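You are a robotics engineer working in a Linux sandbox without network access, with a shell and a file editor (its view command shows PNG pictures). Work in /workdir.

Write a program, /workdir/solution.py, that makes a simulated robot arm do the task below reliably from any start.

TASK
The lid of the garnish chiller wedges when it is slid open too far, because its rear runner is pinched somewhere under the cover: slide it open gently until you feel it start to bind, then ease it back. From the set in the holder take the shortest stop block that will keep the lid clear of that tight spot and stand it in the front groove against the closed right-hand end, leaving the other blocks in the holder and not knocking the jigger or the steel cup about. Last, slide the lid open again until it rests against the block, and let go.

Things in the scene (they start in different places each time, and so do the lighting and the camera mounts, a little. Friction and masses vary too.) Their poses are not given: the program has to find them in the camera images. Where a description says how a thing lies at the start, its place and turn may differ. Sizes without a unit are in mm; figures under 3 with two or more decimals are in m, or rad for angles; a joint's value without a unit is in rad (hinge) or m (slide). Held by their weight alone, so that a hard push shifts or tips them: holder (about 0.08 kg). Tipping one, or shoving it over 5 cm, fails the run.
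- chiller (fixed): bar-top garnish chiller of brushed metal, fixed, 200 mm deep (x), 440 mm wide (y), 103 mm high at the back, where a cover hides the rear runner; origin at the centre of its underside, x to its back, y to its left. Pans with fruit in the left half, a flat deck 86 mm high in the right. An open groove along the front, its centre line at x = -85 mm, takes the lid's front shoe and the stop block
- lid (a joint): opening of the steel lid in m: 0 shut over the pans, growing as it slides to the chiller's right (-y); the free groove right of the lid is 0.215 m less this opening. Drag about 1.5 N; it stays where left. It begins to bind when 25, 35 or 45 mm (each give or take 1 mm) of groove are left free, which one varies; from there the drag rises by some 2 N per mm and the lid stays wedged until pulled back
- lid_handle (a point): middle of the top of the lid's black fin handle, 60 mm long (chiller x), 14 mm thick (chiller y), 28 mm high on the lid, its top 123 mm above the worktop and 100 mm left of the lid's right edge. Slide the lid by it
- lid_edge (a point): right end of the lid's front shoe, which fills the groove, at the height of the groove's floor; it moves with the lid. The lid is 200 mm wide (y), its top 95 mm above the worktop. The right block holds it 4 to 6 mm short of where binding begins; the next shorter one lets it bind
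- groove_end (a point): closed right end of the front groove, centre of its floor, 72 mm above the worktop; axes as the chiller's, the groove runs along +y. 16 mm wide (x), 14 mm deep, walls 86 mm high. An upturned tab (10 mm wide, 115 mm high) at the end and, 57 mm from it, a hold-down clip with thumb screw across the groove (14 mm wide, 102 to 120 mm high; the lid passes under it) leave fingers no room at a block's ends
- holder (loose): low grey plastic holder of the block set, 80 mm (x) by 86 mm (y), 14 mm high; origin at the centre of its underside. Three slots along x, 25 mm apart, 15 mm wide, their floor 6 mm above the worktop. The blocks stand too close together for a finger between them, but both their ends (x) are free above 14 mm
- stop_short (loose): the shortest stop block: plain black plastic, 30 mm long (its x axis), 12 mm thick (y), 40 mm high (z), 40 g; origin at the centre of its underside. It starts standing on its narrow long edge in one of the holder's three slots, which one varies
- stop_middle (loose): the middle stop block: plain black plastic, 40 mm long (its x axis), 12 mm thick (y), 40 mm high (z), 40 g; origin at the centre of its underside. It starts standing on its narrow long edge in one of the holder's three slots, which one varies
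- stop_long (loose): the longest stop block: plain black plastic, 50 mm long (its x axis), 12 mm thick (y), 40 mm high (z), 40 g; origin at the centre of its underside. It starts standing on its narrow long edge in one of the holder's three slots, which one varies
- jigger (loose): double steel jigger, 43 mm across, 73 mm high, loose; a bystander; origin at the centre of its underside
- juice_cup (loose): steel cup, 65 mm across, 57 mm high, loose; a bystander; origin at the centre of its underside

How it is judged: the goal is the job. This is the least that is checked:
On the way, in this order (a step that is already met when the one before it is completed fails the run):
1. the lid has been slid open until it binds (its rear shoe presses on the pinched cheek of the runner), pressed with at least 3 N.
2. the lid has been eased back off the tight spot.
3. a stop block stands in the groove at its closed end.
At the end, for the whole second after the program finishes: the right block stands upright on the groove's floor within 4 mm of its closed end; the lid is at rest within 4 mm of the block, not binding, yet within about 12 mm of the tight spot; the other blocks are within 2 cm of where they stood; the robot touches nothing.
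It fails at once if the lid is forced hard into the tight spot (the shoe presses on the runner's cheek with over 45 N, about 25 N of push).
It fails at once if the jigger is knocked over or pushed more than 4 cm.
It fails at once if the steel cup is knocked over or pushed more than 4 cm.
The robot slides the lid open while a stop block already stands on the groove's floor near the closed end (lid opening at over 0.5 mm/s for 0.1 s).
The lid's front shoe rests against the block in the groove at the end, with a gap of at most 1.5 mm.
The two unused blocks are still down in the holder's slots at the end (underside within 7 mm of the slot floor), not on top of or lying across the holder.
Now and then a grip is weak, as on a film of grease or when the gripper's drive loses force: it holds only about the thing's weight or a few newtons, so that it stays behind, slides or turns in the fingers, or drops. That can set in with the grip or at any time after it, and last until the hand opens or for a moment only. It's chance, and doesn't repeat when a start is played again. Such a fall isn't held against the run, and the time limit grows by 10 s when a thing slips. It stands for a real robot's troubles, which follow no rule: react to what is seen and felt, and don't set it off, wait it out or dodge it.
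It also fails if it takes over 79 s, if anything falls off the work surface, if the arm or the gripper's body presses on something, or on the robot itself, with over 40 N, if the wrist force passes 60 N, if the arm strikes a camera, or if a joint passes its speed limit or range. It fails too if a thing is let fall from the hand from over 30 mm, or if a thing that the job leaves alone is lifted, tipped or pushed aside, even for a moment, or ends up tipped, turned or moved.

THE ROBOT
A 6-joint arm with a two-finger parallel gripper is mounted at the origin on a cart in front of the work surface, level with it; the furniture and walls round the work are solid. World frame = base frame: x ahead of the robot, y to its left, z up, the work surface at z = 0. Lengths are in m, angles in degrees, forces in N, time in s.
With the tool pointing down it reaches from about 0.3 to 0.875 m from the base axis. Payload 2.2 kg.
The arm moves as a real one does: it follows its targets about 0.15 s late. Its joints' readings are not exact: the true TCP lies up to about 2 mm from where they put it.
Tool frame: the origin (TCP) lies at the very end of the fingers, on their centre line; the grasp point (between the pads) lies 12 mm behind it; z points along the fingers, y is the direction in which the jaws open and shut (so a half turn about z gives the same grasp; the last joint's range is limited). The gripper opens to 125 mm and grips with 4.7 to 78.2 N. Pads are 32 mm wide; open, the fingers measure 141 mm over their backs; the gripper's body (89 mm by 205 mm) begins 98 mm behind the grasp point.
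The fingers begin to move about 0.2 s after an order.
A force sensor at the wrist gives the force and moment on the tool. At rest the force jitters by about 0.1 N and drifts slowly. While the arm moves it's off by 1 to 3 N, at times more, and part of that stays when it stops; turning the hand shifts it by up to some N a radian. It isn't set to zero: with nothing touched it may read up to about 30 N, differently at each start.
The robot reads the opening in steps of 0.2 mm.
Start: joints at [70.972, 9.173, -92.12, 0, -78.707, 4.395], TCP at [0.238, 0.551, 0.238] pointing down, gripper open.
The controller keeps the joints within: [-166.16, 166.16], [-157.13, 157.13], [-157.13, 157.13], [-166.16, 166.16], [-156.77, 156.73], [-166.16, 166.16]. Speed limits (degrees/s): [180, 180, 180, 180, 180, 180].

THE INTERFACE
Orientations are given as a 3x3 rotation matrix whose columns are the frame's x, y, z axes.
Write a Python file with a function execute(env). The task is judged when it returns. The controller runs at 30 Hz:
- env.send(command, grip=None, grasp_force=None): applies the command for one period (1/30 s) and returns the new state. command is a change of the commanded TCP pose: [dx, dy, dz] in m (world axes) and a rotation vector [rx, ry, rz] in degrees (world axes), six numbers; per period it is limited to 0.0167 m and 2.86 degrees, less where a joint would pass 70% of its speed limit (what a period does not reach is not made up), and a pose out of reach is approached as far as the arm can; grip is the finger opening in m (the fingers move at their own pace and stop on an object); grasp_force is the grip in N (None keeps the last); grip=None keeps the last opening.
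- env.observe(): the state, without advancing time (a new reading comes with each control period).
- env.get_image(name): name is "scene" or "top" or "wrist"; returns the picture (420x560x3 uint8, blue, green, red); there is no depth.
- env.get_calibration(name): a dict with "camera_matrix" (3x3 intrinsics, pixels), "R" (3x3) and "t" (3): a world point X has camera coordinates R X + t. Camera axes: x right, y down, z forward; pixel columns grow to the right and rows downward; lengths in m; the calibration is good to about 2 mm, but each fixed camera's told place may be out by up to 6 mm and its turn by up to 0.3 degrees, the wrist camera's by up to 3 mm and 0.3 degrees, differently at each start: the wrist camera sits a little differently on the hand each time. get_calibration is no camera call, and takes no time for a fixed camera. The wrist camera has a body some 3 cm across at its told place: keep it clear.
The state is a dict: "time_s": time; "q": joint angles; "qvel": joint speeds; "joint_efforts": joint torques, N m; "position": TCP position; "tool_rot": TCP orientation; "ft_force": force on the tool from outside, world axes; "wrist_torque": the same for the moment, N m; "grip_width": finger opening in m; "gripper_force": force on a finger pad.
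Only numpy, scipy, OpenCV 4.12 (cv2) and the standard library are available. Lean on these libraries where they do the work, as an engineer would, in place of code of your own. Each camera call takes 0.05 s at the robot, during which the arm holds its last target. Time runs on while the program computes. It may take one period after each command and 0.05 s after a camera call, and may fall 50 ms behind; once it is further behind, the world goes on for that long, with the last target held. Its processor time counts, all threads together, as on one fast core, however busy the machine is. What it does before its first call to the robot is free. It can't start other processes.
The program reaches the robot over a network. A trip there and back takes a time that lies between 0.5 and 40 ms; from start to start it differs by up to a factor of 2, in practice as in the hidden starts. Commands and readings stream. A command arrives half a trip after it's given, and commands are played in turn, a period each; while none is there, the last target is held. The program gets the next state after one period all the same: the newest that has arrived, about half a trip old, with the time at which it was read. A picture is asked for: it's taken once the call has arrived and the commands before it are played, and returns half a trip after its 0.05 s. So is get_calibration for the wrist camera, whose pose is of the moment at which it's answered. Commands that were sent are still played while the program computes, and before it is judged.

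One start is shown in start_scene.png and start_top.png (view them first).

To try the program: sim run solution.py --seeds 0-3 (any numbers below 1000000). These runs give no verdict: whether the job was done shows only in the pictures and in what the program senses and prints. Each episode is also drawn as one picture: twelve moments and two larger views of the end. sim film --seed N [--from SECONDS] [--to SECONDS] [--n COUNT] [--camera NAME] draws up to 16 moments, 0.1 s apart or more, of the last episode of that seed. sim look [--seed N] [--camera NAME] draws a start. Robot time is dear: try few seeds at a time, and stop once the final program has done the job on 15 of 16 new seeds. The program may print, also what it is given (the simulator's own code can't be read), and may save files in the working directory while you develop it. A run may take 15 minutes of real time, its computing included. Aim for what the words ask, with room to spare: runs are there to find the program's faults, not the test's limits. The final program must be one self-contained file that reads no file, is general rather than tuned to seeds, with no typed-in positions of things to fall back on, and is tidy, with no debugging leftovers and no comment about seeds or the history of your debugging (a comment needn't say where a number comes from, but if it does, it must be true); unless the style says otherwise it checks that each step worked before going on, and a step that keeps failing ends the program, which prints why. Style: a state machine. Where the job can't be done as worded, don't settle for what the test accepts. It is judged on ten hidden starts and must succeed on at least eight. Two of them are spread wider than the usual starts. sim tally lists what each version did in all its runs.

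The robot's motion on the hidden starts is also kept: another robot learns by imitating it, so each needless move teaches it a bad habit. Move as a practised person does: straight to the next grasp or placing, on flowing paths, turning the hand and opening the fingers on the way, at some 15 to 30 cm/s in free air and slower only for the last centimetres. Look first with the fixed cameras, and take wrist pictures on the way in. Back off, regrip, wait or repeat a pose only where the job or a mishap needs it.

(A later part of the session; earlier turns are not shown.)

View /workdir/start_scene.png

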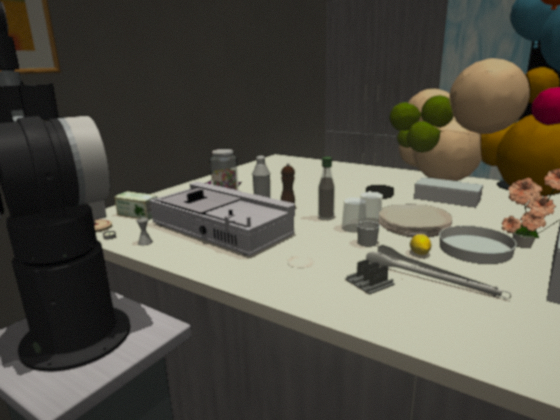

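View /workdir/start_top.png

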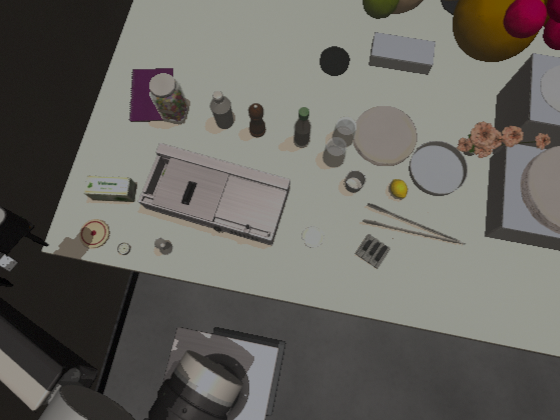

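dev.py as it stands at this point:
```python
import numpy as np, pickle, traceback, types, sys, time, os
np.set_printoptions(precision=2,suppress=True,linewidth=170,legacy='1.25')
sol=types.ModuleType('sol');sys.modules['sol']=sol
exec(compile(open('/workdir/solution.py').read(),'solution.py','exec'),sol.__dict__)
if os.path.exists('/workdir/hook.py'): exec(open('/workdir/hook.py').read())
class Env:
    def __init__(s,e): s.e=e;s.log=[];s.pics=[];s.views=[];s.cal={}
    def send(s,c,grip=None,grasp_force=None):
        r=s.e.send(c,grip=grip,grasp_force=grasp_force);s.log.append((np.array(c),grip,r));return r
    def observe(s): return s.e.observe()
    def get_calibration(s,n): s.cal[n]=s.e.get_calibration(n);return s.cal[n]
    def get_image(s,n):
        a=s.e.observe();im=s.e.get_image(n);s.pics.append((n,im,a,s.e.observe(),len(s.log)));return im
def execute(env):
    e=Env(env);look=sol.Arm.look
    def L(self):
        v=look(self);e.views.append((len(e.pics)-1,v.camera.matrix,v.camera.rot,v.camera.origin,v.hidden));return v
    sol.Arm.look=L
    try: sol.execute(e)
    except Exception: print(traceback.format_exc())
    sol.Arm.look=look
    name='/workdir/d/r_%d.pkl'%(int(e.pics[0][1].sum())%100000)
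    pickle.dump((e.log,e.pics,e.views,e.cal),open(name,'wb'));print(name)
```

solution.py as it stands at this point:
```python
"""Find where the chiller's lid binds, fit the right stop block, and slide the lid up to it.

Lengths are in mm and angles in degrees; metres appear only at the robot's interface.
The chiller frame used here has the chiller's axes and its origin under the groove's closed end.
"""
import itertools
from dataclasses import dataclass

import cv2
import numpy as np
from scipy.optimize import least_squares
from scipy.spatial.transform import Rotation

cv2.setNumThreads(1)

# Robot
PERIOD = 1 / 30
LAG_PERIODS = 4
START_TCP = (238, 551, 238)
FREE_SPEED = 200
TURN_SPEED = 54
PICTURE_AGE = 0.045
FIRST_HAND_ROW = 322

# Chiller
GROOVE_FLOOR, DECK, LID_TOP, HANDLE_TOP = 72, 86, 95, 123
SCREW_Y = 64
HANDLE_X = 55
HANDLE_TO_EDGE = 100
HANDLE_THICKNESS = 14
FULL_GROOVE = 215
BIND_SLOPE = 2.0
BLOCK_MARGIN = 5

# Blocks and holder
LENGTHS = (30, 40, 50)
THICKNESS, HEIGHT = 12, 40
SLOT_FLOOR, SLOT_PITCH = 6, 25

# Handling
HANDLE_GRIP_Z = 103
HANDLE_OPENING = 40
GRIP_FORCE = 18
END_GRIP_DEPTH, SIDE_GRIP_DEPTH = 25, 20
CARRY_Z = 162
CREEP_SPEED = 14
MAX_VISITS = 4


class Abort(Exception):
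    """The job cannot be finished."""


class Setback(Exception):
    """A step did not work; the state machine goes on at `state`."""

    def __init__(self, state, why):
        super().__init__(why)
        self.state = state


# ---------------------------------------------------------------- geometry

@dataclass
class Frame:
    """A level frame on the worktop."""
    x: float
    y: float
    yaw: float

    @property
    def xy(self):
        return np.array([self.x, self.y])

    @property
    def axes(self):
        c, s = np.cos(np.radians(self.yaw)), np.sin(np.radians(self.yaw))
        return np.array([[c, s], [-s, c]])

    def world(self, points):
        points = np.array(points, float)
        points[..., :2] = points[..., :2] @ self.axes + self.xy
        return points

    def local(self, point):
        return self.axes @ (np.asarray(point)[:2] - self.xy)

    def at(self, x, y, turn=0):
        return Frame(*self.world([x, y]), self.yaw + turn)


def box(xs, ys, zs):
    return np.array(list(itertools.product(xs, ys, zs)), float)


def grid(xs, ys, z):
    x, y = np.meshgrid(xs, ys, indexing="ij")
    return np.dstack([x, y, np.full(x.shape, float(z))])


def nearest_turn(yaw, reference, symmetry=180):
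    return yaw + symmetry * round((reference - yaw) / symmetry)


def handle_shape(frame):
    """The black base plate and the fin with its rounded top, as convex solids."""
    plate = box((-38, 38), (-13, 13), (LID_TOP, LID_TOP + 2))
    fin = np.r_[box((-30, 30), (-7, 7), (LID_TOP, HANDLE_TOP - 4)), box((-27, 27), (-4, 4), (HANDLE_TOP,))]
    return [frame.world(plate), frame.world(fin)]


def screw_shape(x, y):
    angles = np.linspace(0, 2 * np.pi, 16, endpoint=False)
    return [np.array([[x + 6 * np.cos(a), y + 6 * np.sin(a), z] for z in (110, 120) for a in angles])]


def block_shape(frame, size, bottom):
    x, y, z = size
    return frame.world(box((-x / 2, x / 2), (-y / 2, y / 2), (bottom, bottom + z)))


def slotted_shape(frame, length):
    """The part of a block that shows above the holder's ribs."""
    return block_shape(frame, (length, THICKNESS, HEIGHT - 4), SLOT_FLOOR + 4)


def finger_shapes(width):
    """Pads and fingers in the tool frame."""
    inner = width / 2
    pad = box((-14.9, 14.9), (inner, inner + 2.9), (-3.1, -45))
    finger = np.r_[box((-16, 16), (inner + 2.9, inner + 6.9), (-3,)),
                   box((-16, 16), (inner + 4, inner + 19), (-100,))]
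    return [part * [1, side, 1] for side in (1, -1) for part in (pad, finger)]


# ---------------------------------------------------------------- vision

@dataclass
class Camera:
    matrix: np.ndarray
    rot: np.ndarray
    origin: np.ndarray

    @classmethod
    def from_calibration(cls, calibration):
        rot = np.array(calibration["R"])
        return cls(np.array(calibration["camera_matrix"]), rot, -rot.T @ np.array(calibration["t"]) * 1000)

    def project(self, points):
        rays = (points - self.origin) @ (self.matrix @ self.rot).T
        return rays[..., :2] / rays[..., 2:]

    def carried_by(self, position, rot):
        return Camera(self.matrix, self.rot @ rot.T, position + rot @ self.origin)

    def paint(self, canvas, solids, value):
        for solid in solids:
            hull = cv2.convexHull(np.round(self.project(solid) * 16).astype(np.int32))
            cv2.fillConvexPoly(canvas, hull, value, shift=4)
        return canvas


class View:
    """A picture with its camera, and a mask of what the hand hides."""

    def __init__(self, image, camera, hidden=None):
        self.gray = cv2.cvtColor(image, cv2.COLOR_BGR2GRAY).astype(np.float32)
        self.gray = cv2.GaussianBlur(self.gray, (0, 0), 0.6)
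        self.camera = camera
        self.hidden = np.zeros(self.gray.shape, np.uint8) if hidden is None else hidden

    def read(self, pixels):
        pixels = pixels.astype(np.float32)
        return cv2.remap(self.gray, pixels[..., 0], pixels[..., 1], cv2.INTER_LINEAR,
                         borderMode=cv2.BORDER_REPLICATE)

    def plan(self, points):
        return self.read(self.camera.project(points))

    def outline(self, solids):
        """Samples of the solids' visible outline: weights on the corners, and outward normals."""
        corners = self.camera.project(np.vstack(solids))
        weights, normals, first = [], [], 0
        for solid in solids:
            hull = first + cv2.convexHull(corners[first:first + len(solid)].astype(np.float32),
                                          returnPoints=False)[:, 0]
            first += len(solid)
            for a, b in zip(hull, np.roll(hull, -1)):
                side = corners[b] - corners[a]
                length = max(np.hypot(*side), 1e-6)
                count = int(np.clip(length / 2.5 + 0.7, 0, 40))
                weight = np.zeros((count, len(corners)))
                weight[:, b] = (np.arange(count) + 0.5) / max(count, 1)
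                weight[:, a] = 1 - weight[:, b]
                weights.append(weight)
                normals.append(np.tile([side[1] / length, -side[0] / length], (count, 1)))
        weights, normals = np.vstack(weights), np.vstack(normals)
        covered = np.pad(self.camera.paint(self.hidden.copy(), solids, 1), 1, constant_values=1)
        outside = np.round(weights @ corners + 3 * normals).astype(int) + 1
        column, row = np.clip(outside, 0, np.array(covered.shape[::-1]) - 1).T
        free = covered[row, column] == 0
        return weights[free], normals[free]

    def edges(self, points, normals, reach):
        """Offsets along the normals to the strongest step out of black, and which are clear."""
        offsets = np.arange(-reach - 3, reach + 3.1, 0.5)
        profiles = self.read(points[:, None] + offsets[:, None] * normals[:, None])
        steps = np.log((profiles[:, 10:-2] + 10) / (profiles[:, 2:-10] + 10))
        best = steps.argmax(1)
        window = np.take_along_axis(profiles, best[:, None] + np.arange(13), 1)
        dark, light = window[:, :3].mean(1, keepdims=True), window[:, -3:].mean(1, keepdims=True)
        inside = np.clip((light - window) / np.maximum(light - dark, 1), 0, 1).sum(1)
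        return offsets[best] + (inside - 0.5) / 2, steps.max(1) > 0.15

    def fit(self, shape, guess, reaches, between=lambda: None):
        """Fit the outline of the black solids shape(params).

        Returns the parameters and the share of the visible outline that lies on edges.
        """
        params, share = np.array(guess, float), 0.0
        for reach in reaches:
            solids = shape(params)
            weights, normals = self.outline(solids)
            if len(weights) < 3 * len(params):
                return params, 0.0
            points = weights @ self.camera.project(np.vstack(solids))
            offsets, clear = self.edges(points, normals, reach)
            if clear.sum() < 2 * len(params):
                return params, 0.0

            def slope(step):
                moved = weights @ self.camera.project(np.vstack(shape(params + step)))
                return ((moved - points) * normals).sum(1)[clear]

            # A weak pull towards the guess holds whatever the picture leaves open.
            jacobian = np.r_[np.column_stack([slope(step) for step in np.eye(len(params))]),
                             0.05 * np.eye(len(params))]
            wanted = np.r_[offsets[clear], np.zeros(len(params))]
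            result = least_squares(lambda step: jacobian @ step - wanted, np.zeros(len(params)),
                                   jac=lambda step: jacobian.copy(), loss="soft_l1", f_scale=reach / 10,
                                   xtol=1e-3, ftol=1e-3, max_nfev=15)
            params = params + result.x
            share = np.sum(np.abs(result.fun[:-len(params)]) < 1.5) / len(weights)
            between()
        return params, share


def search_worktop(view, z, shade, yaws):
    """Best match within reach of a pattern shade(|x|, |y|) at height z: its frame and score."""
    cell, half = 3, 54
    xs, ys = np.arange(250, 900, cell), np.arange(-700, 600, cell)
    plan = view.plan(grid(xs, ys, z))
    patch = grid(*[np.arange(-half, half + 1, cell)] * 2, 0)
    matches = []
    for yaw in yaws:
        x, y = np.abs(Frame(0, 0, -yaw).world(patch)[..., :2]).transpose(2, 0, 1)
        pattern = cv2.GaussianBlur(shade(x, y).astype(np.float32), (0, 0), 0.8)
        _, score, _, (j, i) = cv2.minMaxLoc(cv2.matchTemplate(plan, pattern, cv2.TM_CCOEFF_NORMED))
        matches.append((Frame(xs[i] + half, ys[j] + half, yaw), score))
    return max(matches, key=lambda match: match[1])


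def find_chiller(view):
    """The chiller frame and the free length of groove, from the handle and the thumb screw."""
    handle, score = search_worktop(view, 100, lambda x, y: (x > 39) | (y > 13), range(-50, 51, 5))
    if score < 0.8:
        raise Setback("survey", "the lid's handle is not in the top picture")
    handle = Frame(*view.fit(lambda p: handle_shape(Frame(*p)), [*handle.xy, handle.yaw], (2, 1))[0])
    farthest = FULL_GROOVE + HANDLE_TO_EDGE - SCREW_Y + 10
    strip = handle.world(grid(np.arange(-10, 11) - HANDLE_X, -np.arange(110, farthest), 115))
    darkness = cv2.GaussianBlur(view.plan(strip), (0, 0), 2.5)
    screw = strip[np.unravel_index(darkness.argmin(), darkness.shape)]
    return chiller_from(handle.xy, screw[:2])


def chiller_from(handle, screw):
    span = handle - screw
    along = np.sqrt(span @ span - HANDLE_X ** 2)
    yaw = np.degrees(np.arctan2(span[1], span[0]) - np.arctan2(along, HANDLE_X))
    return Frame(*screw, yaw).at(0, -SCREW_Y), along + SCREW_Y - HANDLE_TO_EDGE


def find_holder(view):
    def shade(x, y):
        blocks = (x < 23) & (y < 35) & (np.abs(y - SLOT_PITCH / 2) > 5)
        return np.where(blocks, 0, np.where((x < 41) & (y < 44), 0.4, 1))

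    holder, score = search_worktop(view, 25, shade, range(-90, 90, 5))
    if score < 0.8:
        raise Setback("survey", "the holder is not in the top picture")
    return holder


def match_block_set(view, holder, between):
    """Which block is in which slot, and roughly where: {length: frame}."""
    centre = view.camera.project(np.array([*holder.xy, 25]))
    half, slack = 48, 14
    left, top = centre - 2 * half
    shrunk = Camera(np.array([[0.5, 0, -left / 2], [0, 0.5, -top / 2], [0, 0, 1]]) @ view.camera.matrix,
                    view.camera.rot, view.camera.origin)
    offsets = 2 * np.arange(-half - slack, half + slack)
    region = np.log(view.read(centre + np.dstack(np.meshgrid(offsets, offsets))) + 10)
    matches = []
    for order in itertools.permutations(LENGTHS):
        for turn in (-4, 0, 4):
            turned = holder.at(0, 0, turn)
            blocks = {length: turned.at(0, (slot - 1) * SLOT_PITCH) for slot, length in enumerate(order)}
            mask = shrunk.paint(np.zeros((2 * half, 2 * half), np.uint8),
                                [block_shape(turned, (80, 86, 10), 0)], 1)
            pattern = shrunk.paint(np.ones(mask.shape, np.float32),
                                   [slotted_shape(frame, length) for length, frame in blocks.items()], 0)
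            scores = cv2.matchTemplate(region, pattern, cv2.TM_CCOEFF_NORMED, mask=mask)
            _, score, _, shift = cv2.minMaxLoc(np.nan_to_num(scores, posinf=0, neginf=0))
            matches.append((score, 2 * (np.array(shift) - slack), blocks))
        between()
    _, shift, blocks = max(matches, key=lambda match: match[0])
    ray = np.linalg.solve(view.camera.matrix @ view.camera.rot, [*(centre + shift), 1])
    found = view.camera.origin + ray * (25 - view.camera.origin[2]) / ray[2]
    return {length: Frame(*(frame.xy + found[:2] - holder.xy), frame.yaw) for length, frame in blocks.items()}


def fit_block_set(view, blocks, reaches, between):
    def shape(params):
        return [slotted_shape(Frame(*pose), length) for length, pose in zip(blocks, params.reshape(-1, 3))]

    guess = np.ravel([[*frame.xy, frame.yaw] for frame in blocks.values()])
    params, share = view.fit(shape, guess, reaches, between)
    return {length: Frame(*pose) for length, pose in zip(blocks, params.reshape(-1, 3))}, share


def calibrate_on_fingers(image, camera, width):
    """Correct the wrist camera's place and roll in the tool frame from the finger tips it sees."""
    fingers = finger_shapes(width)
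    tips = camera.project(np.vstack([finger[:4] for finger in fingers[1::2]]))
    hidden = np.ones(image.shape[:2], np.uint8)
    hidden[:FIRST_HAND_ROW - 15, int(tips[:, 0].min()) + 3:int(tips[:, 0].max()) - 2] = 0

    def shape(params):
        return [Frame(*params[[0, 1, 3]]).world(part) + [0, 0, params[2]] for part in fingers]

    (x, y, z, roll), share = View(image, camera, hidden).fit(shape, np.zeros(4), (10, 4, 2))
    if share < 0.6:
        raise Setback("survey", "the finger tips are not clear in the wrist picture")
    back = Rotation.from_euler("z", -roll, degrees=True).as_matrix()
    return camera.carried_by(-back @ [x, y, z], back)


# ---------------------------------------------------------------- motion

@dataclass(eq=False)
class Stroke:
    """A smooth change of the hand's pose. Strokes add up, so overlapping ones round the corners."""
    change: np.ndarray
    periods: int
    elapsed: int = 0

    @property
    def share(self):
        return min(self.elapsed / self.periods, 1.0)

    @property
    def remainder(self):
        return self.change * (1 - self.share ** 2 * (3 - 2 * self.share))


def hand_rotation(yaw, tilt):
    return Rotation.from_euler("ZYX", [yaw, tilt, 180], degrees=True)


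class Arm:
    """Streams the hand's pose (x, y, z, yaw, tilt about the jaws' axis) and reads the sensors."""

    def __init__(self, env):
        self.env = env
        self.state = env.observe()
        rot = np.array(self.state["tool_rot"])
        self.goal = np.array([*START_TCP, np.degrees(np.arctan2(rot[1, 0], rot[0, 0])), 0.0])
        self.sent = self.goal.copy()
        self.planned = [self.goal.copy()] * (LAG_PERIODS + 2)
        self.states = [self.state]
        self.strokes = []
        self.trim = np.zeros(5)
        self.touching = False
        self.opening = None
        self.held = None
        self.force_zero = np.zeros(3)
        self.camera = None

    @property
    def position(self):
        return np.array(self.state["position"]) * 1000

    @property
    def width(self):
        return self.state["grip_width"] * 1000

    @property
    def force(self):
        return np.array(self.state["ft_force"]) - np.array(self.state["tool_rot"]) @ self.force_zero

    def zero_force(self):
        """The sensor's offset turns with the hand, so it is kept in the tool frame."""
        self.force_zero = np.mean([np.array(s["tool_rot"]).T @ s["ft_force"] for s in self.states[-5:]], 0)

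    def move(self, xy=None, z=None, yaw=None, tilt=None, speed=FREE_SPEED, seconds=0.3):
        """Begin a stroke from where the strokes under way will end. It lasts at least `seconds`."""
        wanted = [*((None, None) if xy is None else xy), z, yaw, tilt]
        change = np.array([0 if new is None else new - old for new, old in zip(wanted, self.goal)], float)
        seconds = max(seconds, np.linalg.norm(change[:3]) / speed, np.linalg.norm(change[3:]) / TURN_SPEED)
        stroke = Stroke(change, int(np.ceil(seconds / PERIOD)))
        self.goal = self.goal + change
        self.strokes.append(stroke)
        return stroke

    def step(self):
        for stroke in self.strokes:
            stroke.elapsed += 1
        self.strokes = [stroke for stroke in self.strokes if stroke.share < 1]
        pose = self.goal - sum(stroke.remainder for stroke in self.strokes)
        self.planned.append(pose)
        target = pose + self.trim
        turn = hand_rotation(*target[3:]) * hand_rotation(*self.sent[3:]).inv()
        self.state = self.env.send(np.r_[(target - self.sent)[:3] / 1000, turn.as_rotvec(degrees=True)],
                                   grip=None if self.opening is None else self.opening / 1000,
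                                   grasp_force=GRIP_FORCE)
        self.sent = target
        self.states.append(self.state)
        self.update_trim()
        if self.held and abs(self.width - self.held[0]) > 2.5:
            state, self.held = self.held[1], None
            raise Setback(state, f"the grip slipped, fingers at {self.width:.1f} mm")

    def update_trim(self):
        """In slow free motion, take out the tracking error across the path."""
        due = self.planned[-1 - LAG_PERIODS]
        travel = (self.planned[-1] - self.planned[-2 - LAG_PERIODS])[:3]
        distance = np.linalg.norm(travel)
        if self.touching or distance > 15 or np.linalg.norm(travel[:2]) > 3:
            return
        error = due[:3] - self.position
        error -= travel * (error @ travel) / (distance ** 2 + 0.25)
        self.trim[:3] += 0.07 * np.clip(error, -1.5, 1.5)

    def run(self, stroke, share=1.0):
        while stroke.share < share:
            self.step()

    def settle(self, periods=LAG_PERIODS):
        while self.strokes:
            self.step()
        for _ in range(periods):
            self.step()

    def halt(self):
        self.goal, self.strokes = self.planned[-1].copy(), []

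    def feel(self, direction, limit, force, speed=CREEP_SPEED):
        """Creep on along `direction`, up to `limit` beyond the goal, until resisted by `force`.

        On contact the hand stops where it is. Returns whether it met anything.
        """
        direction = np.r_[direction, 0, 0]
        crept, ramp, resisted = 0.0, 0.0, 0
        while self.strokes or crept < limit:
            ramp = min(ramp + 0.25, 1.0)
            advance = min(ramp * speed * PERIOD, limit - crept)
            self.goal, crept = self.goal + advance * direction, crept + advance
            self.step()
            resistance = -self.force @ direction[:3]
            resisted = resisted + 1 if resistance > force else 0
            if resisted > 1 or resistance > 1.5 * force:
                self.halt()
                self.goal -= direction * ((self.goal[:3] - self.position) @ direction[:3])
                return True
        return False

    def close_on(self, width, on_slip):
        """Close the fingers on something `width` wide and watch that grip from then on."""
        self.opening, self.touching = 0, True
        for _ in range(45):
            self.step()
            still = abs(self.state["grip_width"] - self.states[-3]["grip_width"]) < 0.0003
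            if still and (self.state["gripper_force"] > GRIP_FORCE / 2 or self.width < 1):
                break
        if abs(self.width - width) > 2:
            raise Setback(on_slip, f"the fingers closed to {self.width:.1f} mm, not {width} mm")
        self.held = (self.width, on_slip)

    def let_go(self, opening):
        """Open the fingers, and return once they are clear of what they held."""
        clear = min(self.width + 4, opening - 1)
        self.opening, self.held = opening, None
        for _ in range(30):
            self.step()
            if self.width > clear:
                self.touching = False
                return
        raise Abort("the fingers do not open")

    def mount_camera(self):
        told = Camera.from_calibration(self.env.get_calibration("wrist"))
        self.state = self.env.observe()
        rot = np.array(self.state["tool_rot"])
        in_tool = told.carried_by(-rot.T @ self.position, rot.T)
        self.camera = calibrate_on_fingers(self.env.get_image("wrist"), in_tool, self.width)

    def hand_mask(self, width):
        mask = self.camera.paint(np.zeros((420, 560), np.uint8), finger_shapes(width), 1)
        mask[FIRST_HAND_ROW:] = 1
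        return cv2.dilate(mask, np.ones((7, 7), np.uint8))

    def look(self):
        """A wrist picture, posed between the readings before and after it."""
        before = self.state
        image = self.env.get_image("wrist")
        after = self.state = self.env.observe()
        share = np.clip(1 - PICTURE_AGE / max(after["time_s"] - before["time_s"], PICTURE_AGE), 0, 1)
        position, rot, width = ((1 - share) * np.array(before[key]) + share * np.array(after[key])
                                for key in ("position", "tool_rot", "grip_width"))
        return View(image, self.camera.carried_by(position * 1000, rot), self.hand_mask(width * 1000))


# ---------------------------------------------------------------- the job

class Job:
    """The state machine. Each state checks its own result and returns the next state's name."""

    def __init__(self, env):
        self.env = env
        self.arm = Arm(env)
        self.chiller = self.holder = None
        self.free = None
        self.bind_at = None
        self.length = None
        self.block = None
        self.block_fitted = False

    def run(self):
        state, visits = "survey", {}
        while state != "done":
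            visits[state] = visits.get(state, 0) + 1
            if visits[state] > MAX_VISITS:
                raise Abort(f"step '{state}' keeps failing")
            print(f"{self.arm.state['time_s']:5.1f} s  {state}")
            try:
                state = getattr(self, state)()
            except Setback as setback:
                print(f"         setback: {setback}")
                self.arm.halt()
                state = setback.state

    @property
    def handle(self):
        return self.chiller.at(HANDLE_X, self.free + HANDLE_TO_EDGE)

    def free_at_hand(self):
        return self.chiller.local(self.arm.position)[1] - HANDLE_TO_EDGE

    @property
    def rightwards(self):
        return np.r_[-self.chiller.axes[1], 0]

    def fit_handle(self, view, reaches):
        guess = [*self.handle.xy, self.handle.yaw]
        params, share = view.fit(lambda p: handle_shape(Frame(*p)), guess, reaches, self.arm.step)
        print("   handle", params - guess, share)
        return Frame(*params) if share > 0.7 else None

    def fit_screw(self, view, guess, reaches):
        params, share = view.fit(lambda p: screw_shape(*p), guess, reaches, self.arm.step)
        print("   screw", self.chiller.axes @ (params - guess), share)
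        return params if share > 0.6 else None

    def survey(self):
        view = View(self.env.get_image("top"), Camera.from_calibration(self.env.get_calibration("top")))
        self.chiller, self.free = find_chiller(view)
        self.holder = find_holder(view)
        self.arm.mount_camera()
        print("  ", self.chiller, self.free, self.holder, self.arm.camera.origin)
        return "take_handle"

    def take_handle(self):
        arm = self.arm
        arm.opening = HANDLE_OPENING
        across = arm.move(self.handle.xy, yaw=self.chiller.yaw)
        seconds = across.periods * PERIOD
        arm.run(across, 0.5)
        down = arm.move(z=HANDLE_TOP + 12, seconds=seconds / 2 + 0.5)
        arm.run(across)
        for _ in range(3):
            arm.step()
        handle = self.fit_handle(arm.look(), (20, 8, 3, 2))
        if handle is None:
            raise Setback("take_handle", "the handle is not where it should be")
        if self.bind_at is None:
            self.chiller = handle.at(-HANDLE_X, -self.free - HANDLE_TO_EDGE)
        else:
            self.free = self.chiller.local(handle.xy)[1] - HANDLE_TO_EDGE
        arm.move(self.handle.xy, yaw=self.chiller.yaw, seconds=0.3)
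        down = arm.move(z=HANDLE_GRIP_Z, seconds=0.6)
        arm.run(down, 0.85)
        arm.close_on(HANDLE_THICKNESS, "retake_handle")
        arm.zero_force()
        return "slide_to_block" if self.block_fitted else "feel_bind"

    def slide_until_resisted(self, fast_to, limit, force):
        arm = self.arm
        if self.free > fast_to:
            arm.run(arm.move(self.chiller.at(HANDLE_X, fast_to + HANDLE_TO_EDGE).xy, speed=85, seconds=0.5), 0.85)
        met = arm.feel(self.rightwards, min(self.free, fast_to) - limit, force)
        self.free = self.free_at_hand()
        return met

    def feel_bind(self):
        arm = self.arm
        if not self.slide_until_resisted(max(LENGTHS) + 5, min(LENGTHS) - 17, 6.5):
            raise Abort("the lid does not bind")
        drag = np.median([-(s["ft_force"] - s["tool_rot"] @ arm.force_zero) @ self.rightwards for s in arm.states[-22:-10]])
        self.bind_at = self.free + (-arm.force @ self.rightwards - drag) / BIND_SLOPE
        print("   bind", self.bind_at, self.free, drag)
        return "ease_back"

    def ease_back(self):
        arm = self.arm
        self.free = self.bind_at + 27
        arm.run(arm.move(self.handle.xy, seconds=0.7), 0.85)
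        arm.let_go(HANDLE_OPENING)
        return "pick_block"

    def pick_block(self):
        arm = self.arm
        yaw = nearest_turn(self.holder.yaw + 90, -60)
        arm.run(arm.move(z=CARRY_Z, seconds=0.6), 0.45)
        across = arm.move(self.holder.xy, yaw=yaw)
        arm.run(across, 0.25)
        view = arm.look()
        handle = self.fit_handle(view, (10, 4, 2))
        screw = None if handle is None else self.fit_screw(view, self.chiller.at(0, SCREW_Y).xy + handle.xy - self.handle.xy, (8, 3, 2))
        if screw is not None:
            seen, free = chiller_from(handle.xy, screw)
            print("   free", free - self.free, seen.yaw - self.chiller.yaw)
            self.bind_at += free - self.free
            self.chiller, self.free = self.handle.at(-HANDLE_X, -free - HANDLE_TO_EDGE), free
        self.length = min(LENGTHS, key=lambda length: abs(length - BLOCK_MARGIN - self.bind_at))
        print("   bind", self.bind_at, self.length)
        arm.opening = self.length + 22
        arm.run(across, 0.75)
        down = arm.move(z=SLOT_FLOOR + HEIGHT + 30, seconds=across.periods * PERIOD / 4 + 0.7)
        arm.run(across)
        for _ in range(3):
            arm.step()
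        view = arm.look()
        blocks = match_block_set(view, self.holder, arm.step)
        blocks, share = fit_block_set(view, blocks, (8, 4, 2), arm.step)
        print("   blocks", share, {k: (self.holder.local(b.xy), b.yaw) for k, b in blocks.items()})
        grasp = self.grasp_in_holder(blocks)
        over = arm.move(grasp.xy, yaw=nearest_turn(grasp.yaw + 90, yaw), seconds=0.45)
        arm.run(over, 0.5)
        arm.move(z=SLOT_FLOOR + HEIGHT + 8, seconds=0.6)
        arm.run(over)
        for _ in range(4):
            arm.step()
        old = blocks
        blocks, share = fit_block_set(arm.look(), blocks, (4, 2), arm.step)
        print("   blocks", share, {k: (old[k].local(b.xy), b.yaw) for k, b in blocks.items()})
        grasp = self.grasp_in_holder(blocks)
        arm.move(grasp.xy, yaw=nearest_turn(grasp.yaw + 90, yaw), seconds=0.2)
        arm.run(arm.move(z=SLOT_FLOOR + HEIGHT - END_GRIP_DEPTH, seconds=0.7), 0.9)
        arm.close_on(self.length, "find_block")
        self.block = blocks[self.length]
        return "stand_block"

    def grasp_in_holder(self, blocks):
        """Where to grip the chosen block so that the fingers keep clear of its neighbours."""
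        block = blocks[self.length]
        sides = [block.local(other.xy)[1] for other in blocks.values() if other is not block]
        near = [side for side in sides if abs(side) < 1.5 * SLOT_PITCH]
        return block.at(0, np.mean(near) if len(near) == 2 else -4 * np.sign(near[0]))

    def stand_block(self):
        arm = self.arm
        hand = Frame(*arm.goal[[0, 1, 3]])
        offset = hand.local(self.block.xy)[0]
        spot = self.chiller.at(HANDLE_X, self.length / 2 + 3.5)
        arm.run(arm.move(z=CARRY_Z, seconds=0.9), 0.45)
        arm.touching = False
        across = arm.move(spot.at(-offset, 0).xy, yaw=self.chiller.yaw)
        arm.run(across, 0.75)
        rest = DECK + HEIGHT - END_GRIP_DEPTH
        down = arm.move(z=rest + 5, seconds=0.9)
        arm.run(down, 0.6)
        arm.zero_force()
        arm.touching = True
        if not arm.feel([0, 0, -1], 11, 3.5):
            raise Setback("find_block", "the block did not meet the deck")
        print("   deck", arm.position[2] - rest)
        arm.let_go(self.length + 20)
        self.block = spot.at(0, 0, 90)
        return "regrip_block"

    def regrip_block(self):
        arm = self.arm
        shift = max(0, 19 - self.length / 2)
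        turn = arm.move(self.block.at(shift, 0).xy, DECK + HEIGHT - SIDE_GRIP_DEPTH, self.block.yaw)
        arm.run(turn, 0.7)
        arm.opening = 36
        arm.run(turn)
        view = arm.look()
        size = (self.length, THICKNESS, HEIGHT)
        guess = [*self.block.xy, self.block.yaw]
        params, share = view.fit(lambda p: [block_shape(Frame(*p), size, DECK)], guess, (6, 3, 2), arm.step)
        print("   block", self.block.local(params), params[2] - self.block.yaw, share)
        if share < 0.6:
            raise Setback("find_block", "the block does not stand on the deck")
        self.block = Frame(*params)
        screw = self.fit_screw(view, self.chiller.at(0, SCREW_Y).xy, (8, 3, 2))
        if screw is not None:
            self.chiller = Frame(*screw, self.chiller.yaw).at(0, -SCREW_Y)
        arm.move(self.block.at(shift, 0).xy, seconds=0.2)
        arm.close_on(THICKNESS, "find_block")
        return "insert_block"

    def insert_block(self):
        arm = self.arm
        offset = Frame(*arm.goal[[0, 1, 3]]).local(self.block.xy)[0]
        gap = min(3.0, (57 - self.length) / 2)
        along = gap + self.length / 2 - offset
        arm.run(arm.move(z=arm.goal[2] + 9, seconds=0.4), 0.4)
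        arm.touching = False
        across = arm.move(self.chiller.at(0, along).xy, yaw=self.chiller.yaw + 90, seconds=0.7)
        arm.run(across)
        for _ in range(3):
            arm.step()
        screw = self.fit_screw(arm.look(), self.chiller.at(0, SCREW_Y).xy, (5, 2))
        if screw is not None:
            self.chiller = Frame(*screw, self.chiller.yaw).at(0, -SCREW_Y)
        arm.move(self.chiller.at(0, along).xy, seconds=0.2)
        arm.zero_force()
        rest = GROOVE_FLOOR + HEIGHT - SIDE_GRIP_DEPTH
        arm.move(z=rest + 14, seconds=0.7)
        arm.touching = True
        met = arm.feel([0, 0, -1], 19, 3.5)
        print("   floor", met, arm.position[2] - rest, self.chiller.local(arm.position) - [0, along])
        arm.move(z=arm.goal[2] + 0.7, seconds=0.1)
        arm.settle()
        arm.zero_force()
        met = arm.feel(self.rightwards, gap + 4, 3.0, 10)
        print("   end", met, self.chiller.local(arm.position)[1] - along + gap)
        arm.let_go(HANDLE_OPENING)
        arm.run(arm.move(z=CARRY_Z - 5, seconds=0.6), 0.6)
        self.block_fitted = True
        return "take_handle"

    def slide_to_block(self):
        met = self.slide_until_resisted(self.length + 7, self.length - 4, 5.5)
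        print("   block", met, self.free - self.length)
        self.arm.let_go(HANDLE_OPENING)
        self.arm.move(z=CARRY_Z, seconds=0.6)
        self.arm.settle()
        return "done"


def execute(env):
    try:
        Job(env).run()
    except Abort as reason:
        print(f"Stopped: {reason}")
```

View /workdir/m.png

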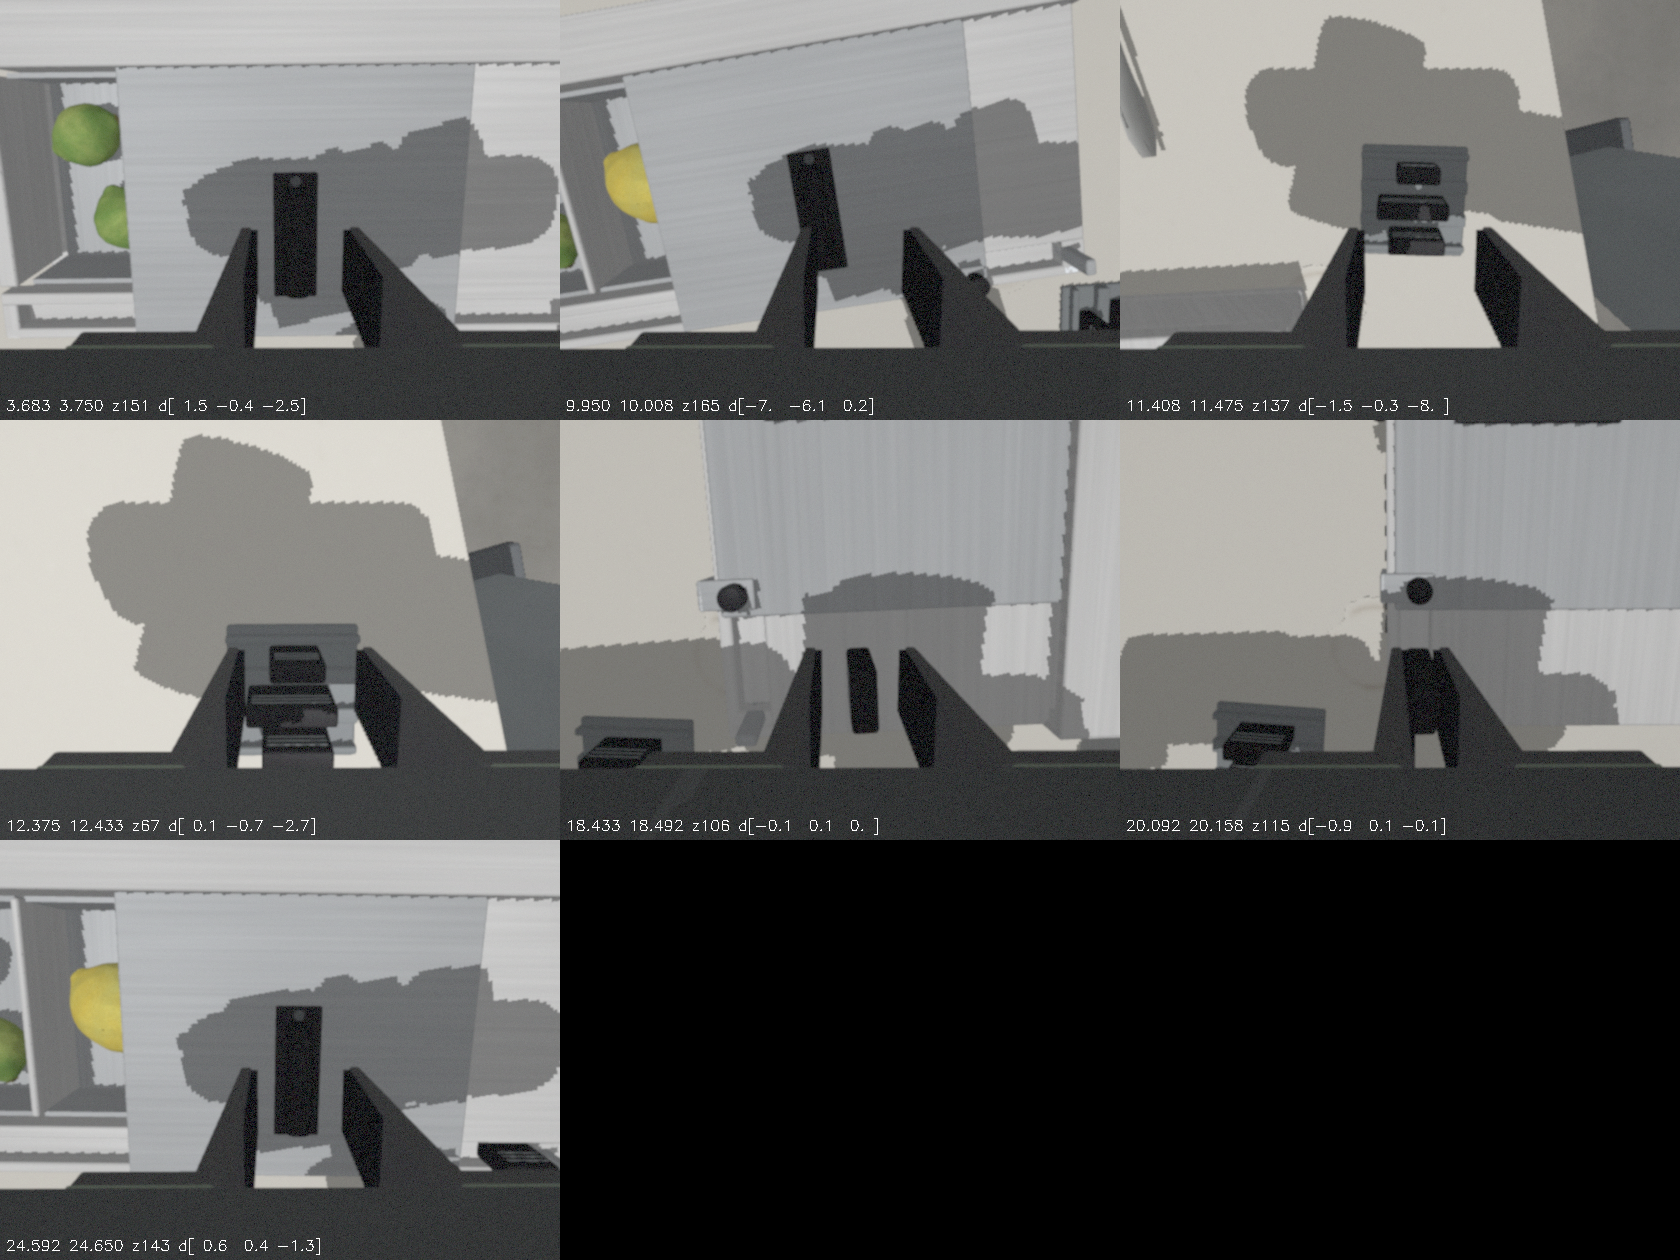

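```bash
cd /workdir; python3 - <<'E'
import re
s=open('solution.py').read()
def rep(a,b,c=1):
    global s
    assert a in s,a
    s=s.replace(a,b)
def cut(a,b,new):
    global s
    i=s.index(a);j=s.index(b,i);s=s[:i]+new+s[j:]
rep("START_TCP = (238, 551, 238)","START_TCP = (238.3, 550.6, 238.3)")
rep("PICTURE_AGE = 0.045","PICTURE_AGE = 0.05")
rep("HANDLE_GRIP_Z = 103","HANDLE_GRIP_Z = 105")
cut("    def update_trim","    def run(self, stroke","")
rep("        self.update_trim()\n","")
rep("        self.trim = np.zeros(5)\n        self.touching = False\n","")
rep("        self.planned = [self.goal.copy()] * (LAG_PERIODS + 2)\n","")
rep("""        pose = self.goal - sum(stroke.remainder for stroke in self.strokes)
        self.planned.append(pose)
        target = pose + self.trim
""","""        target = self.goal - sum(stroke.remainder for stroke in self.strokes)
""")
rep("self.planned[-1].copy(), []","self.sent.copy(), []")
rep("self.opening, self.touching = 0, True","self.opening = 0")
s=re.sub(r" *(self|arm)\.touching = (True|False)\n","",s)
cut("    @property\n    def force(self)","    def move(",'''    def force(self, first=-1, last=None):
        """The force on the hand over a span of past readings, sensor offset included.

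        The offset turns with the hand, so the readings are pooled in the tool frame.
        """
        in_tool = [np.array(s["tool_rot"]).T @ s["ft_force"] for s in self.states[first:last]]
        return np.array(self.state["tool_rot"]) @ np.median(in_tool, 0)

''')
rep("        self.force_zero = np.zeros(3)\n","")
cut("    def feel(","    def close_on",'''    def feel(self, direction, limit, force, speed=CREEP_SPEED):
        """Finish the strokes and creep on along `direction`, by up to `limit`, until resisted.

        Resistance is a rise of `force` over the recent readings; more is needed at speed, where
        the sensor is less true. On contact the hand stops where it is.
        Returns the rise that stopped it, or 0.
        """
        along = np.r_[direction, 0, 0]
        start = self.force(-8)
        crept, ramp = 0.0, 0.0
        while self.strokes or crept < limit:
            if all(stroke.share > 0.8 for stroke in self.strokes):
                ramp = min(ramp + 0.25, 1.0)
            advance = min(ramp * speed * PERIOD, limit - crept)
            self.goal, crept = self.goal + advance * along, crept + advance
            self.step()
            now = self.force(-2)
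            rise = max((self.force(-26, -9) - now) @ direction, (start - now) @ direction - 6)
            pace = np.linalg.norm(self.position - np.array(self.states[-5]["position"]) * 1000) / (4 * PERIOD)
            if rise > force + pace / 40:
                self.halt()
                self.goal -= along * ((self.goal[:3] - self.position) @ direction)
                return rise
        return 0

''')
s=re.sub(r" *arm\.zero_force\(\)\n","",s)
cut("    def slide_until_resisted","    def ease_back",'''    def slide_until_resisted(self, fast_to, limit, force):
        arm = self.arm
        if self.free > fast_to:
            arm.move(self.chiller.at(HANDLE_X, fast_to + HANDLE_TO_EDGE).xy, speed=85, seconds=0.5)
        rise = arm.feel(self.rightwards, min(self.free, fast_to) - limit, force)
        self.free = self.free_at_hand()
        return rise

    def feel_bind(self):
        rise = self.slide_until_resisted(max(LENGTHS) + 5, min(LENGTHS) - 17, 4.5)
        if not rise:
            raise Abort("the lid does not bind")
        self.bind_at = self.free + rise / BIND_SLOPE
        print("   bind", self.bind_at, self.free, rise)
        return "ease_back"

''')
cut("        arm.run(across, 0.25)\n","        self.length = min","")
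cut("        arm.move(z=rest + 14","        arm.let_go(HANDLE_OPENING)\n        arm.run(arm.move(z=CARRY_Z - 5",'''        arm.move(z=rest + 4, seconds=0.8)
        met = arm.feel([0, 0, -1], 0, 3.5)
        print("   rim", met, arm.position[2] - rest, self.chiller.local(arm.position) - [0, along])
        met = arm.feel(self.rightwards, gap + 6, 2.0)
        print("   end", met, self.chiller.local(arm.position)[1] - along + gap)
        met = arm.feel([0, 0, -1], 11, 3.5)
        print("   floor", met, arm.position[2] - rest, self.chiller.local(arm.position) - [0, along])
''')
rep("self.length - 4, 5.5)","self.length - 6, 4)")
rep("    def slide_to_block(self):",'''    def find_block(self):
        self.arm.let_go(70)
        self.arm.move(z=240)
        self.arm.settle()
        self.arm.look()
        raise Abort("lost")

    def retake_handle(self):
        raise Abort("lost handle")

    def slide_to_block(self):''')
open('solution.py','w').write(s)
E
sim run dev.py --seeds 1-6
```

```text
seed 1: ran (27.22 s, 0.06 s of it while the program computed)
  peaks (forces smoothed over 0.04 s; joint_speed as a share of its limit): {'wrist_N': 12.19, 'joint_speed': 0.52}
  printed:
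      0.0 s  survey
       Frame(x=560.4290127514976, y=-137.9599818276053, yaw=9.93424464475952) 173.0 Frame(x=511, y=-286, yaw=10) [  67.32  -10.42 -205.93]
      0.1 s  take_handle
       handle [ 4.53 -7.24  0.28] 1.0
      4.1 s  feel_bind
       bind 44.67892864171917 42.24463978457359 4.868577714291146
      6.4 s  ease_back
      7.3 s  pick_block
       bind 44.67892864171917 50
       blocks 0.9289340101522843 {30: (array([  4.51, -35.61]), 4.816600993417831), 50: (array([  7.38, -12.7 ]), 9.283525256596185), 40: (array([10.38, 12.33]), 9.527715782992432)}
       blocks 0.9018691588785047 {30: (array([ 0.48, -1.76]), 8.357721598933024), 50: (array([0.4 , 0.28]), 9.215317183538883), 40: (array([ 0.5 , -0.02]), 9.258680619259705)}
     11.5 s  stand_block
       deck 0.7353016845802358
     14.8 s  regrip_block
       block [-1.28 -0.88] 0.6074134556275226 0.9900990099009901
       screw [ 0.6  -0.18] 1.0
     17.2 s  insert_block
       screw [ 0.63 -0.17] 1.0
       rim 0 5.971881079961193 [0.05 0.02]
       end 2.9496015617858817 -0.1616045857321602
       floor 5.362271275226822 0.7901828687089676 [ 0.91 -3.15]
     20.8 s  take_handle
       handle [-0.01 -4.74 -0.07] 0.9230769230769231
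     23.7 s  slide_to_block
       block 4.117964106645821 0.42936849097216623
    /workdir/d/r_75857.pkl
seed 2: ran (27.48 s, 0.05 s of it while the program computed)
  peaks (forces smoothed over 0.04 s; joint_speed as a share of its limit): {'wrist_N': 10.0, 'joint_speed': 0.51}
  printed:
      0.0 s  survey
       Frame(x=526.2797356181476, y=-113.29164901954354, yaw=-9.676094998403146) 153.15337691936668 Frame(x=466, y=-277, yaw=-20) [  67.99  -13.65 -206.52]
      0.1 s  take_handle
       handle [-5.11 -0.04  0.45] 0.9365079365079365
      4.3 s  feel_bind
       bind 45.16559895292219 42.55128610885947 5.22862568812543
      6.5 s  ease_back
      7.3 s  pick_block
       bind 45.16559895292219 50
       blocks 0.9219512195121952 {40: (array([ -3.89, -26.1 ]), -18.625306847510522), 50: (array([ 3.93, -1.2 ]), -18.92168165497916), 30: (array([ 3.92, 23.53]), -19.41101145290458)}
       blocks 0.9251101321585903 {40: (array([0.31, 0.58]), -18.426630287688603), 50: (array([0.37, 0.72]), -18.925309031255527), 30: (array([0.33, 0.79]), -18.67160029317396)}
     11.7 s  stand_block
       deck 0.7727678221961014
     15.2 s  regrip_block
       block [-1.17 -0.85] 1.1263701993503048 0.8811881188118812
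       screw [-0.58 -0.01] 1.0
     17.5 s  insert_block
       screw [ 0.34 -0.15] 1.0
       rim 0 5.9449858999751655 [0.01 0.1 ]
       end 4.059746516205751 0.3029797487975756
       floor 7.374113372397588 0.7662077695816407 [ 0.72 -2.71]
     21.0 s  take_handle
       handle [-1.08 -4.54 -0.11] 0.9224806201550387
     23.9 s  slide_to_block
       block 4.319822094251351 0.5294669492470803
    /workdir/d/r_36594.pkl
seed 3: ran (27.29 s, 0.09 s of it while the program computed)
  peaks (forces smoothed over 0.04 s; joint_speed as a share of its limit): {'wrist_N': 10.28, 'joint_speed': 0.52}
  printed:
      0.0 s  survey
       Frame(x=507.35627764362806, y=-81.8247220350091, yaw=1.8096659336565852) 188.49944320643647 Frame(x=568, y=-298, yaw=25) [  65.87  -12.67 -204.76]
      0.2 s  take_handle
       handle [ 0.2   5.25 -0.07] 1.0
      3.8 s  feel_bind
       bind 34.24960379225891 31.649819637180116 5.199568310157594
      7.1 s  ease_back
      8.0 s  pick_block
       bind 34.24960379225891 40
       blocks 0.9660194174757282 {50: (array([  6.18, -24.31]), 27.45776072599664), 30: (array([5.2 , 0.82]), 27.539043752510025), 40: (array([ 7.42, 25.93]), 27.544561146669555)}
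       blocks 0.8396946564885496 {50: (array([-0.09,  0.49]), 26.2862555448005), 30: (array([-0.18,  0.4 ]), 27.83293198435997), 40: (array([-0.04,  0.49]), 27.05966732739642)}
     12.5 s  stand_block
       deck 0.4617850714385412
     15.4 s  regrip_block
       block [-1.22 -0.79] 1.3492978634531028 0.794392523364486
       screw [ 1.04 -0.37] 1.0
     17.7 s  insert_block
       screw [ 0.44 -0.19] 1.0
       rim 0 5.963390898977011 [ 0.01 -0.06]
       end 3.826539204053996 0.06625044211833497
       floor 3.7674066117338816 3.915108895219234 [-0.23 -2.92]
     20.8 s  take_handle
       handle [-0.88 -1.4  -0.08] 0.9307692307692308
     23.8 s  slide_to_block
       block 5.044894155835477 0.5875139797501561
    /workdir/d/r_49626.pkl
seed 4: ran (17.41 s, 0.07 s of it while the program computed)
  peaks (forces smoothed over 0.04 s; joint_speed as a share of its limit): {'wrist_N': 8.58, 'joint_speed': 0.31}
  printed:
      0.0 s  survey
       Frame(x=478.73938380634735, y=-175.40878129380465, yaw=-10.077109434890247) 151.70988253152788 Frame(x=436, y=-316, yaw=0) [  65.27  -12.53 -208.57]
      0.1 s  take_handle
       handle [6.25 0.79 0.39] 1.0
      4.5 s  feel_bind
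       bind 44.18392111473132 41.79960117772717 4.768639874008294
      6.7 s  ease_back
      7.6 s  pick_block
       bind 44.18392111473132 50
       blocks 0.975 {50: (array([ 14.48, -28.51]), 3.6572428589675576), 40: (array([13.57, -3.37]), 3.9497413377850332), 30: (array([ 9.98, 21.51]), 3.9021925704280176)}
       blocks 0.927007299270073 {50: (array([0.33, 0.42]), 3.5824770495842184), 40: (array([0.23, 0.25]), 3.8460875215071697), 30: (array([0.1 , 3.01]), 3.3439270071034777)}
     11.8 s  stand_block
             setback: the block did not meet the deck
     14.9 s  find_block
    Stopped: lost
    /workdir/d/r_78497.pkl
seed 5: ran (29.71 s, 0.07 s of it while the program computed)
  peaks (forces smoothed over 0.04 s; joint_speed as a share of its limit): {'wrist_N': 10.0, 'joint_speed': 0.51}
  printed:
      0.0 s  survey
       Frame(x=540.6183613068177, y=-145.1396041752962, yaw=-5.145284224745845) 189.05999200213262 Frame(x=409, y=-433, yaw=-10) [  63.65  -13.75 -207.04]
      0.1 s  take_handle
       handle [2.26 2.93 0.13] 1.0
      4.3 s  feel_bind
       bind 22.692674030970657 20.187555043438223 5.010237975064867
      8.5 s  ease_back
      9.3 s  pick_block
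       bind 22.692674030970657 30
       blocks 0.7799043062200957 {40: (array([  3.69, -28.14]), -10.245132186620044), 30: (array([ 3.16, -3.61]), -10.632852810210759), 50: (array([-0.66, 21.25]), -9.972194017893758)}
       blocks 0.7632850241545893 {40: (array([ 0.27, -0.05]), -10.554530480847642), 30: (array([-0.02,  0.43]), -10.50500064952429), 50: (array([0.51, 0.19]), -10.15500418899415)}
     14.3 s  stand_block
       deck 0.6549761859785974
     17.7 s  regrip_block
       block [-1.02 -0.7 ] 2.0682257243889524 0.7802197802197802
       screw [ 0.22 -2.63] 1.0
     20.1 s  insert_block
       screw [ 0.47 -0.05] 1.0
       rim 0 5.954332853128506 [ 0.01 -0.09]
       end 2.6688170779817204 0.11949868742975767
       floor 3.6515286502348987 3.903811053410422 [-0.22 -2.88]
     23.2 s  take_handle
       handle [-0.53  1.21  0.01] 0.9763779527559056
     26.1 s  slide_to_block
       block 4.646792023068751 0.5456638551619903
    /workdir/d/r_47163.pkl
seed 6: ran (26.79 s, 0.09 s of it while the program computed)
  peaks (forces smoothed over 0.04 s; joint_speed as a share of its limit): {'wrist_N': 9.57, 'joint_speed': 0.52}
  printed:
      0.0 s  survey
       Frame(x=463.9661919755555, y=-57.980128341830195, yaw=-2.8662306439217966) 126.00000000000003 Frame(x=397, y=-310, yaw=25) [  66.23  -13.5  -203.97]
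      0.2 s  take_handle
       handle [-0.33  0.84 -0.12] 1.0
      3.9 s  feel_bind
       bind 44.41415984657394 42.05717740848519 4.713964876177503
      5.9 s  ease_back
      6.7 s  pick_block
       bind 44.41415984657394 50
       blocks 0.9807692307692307 {30: (array([  1.62, -26.81]), 24.13191376598924), 50: (array([-0.91, -1.59]), 24.436512230862956), 40: (array([ 3.57, 23.29]), 24.28584821170887)}
       blocks 0.8842592592592593 {30: (array([0.11, 0.1 ]), 24.231770108323314), 50: (array([-0.05, -0.21]), 24.454018987776617), 40: (array([ 0.04, -0.25]), 24.287383811117987)}
     11.5 s  stand_block
       deck 0.6821437964707684
     14.7 s  regrip_block
       block [-1.22 -0.6 ] 0.7800748181939241 0.9223300970873787
       screw [ 0.66 -0.17] 0.9736842105263158
     17.1 s  insert_block
       screw [ 0.35 -0.02] 1.0
       rim 0 5.981968828308311 [-0.05 -0.05]
       end 4.380727387900166 -0.14708448817781417
       floor 3.5930373995673888 4.3735084859373785 [ 0.42 -3.14]
     20.3 s  take_handle
       handle [-0.97 -3.49 -0.03] 0.9236641221374046
     23.2 s  slide_to_block
       block 4.811369181454525 0.44718039397051257
    /workdir/d/r_8088.pkl
seed 1 drawn, picture: /workdir/pics/film_34_1.png
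seed 2 drawn, picture: /workdir/pics/film_34_2.png
seed 3 drawn, picture: /workdir/pics/film_34_3.png
seed 4 drawn, picture: /workdir/pics/film_34_4.png
seed 5 drawn, picture: /workdir/pics/film_34_5.png
seed 6 drawn, picture: /workdir/pics/film_34_6.png
6 run
```

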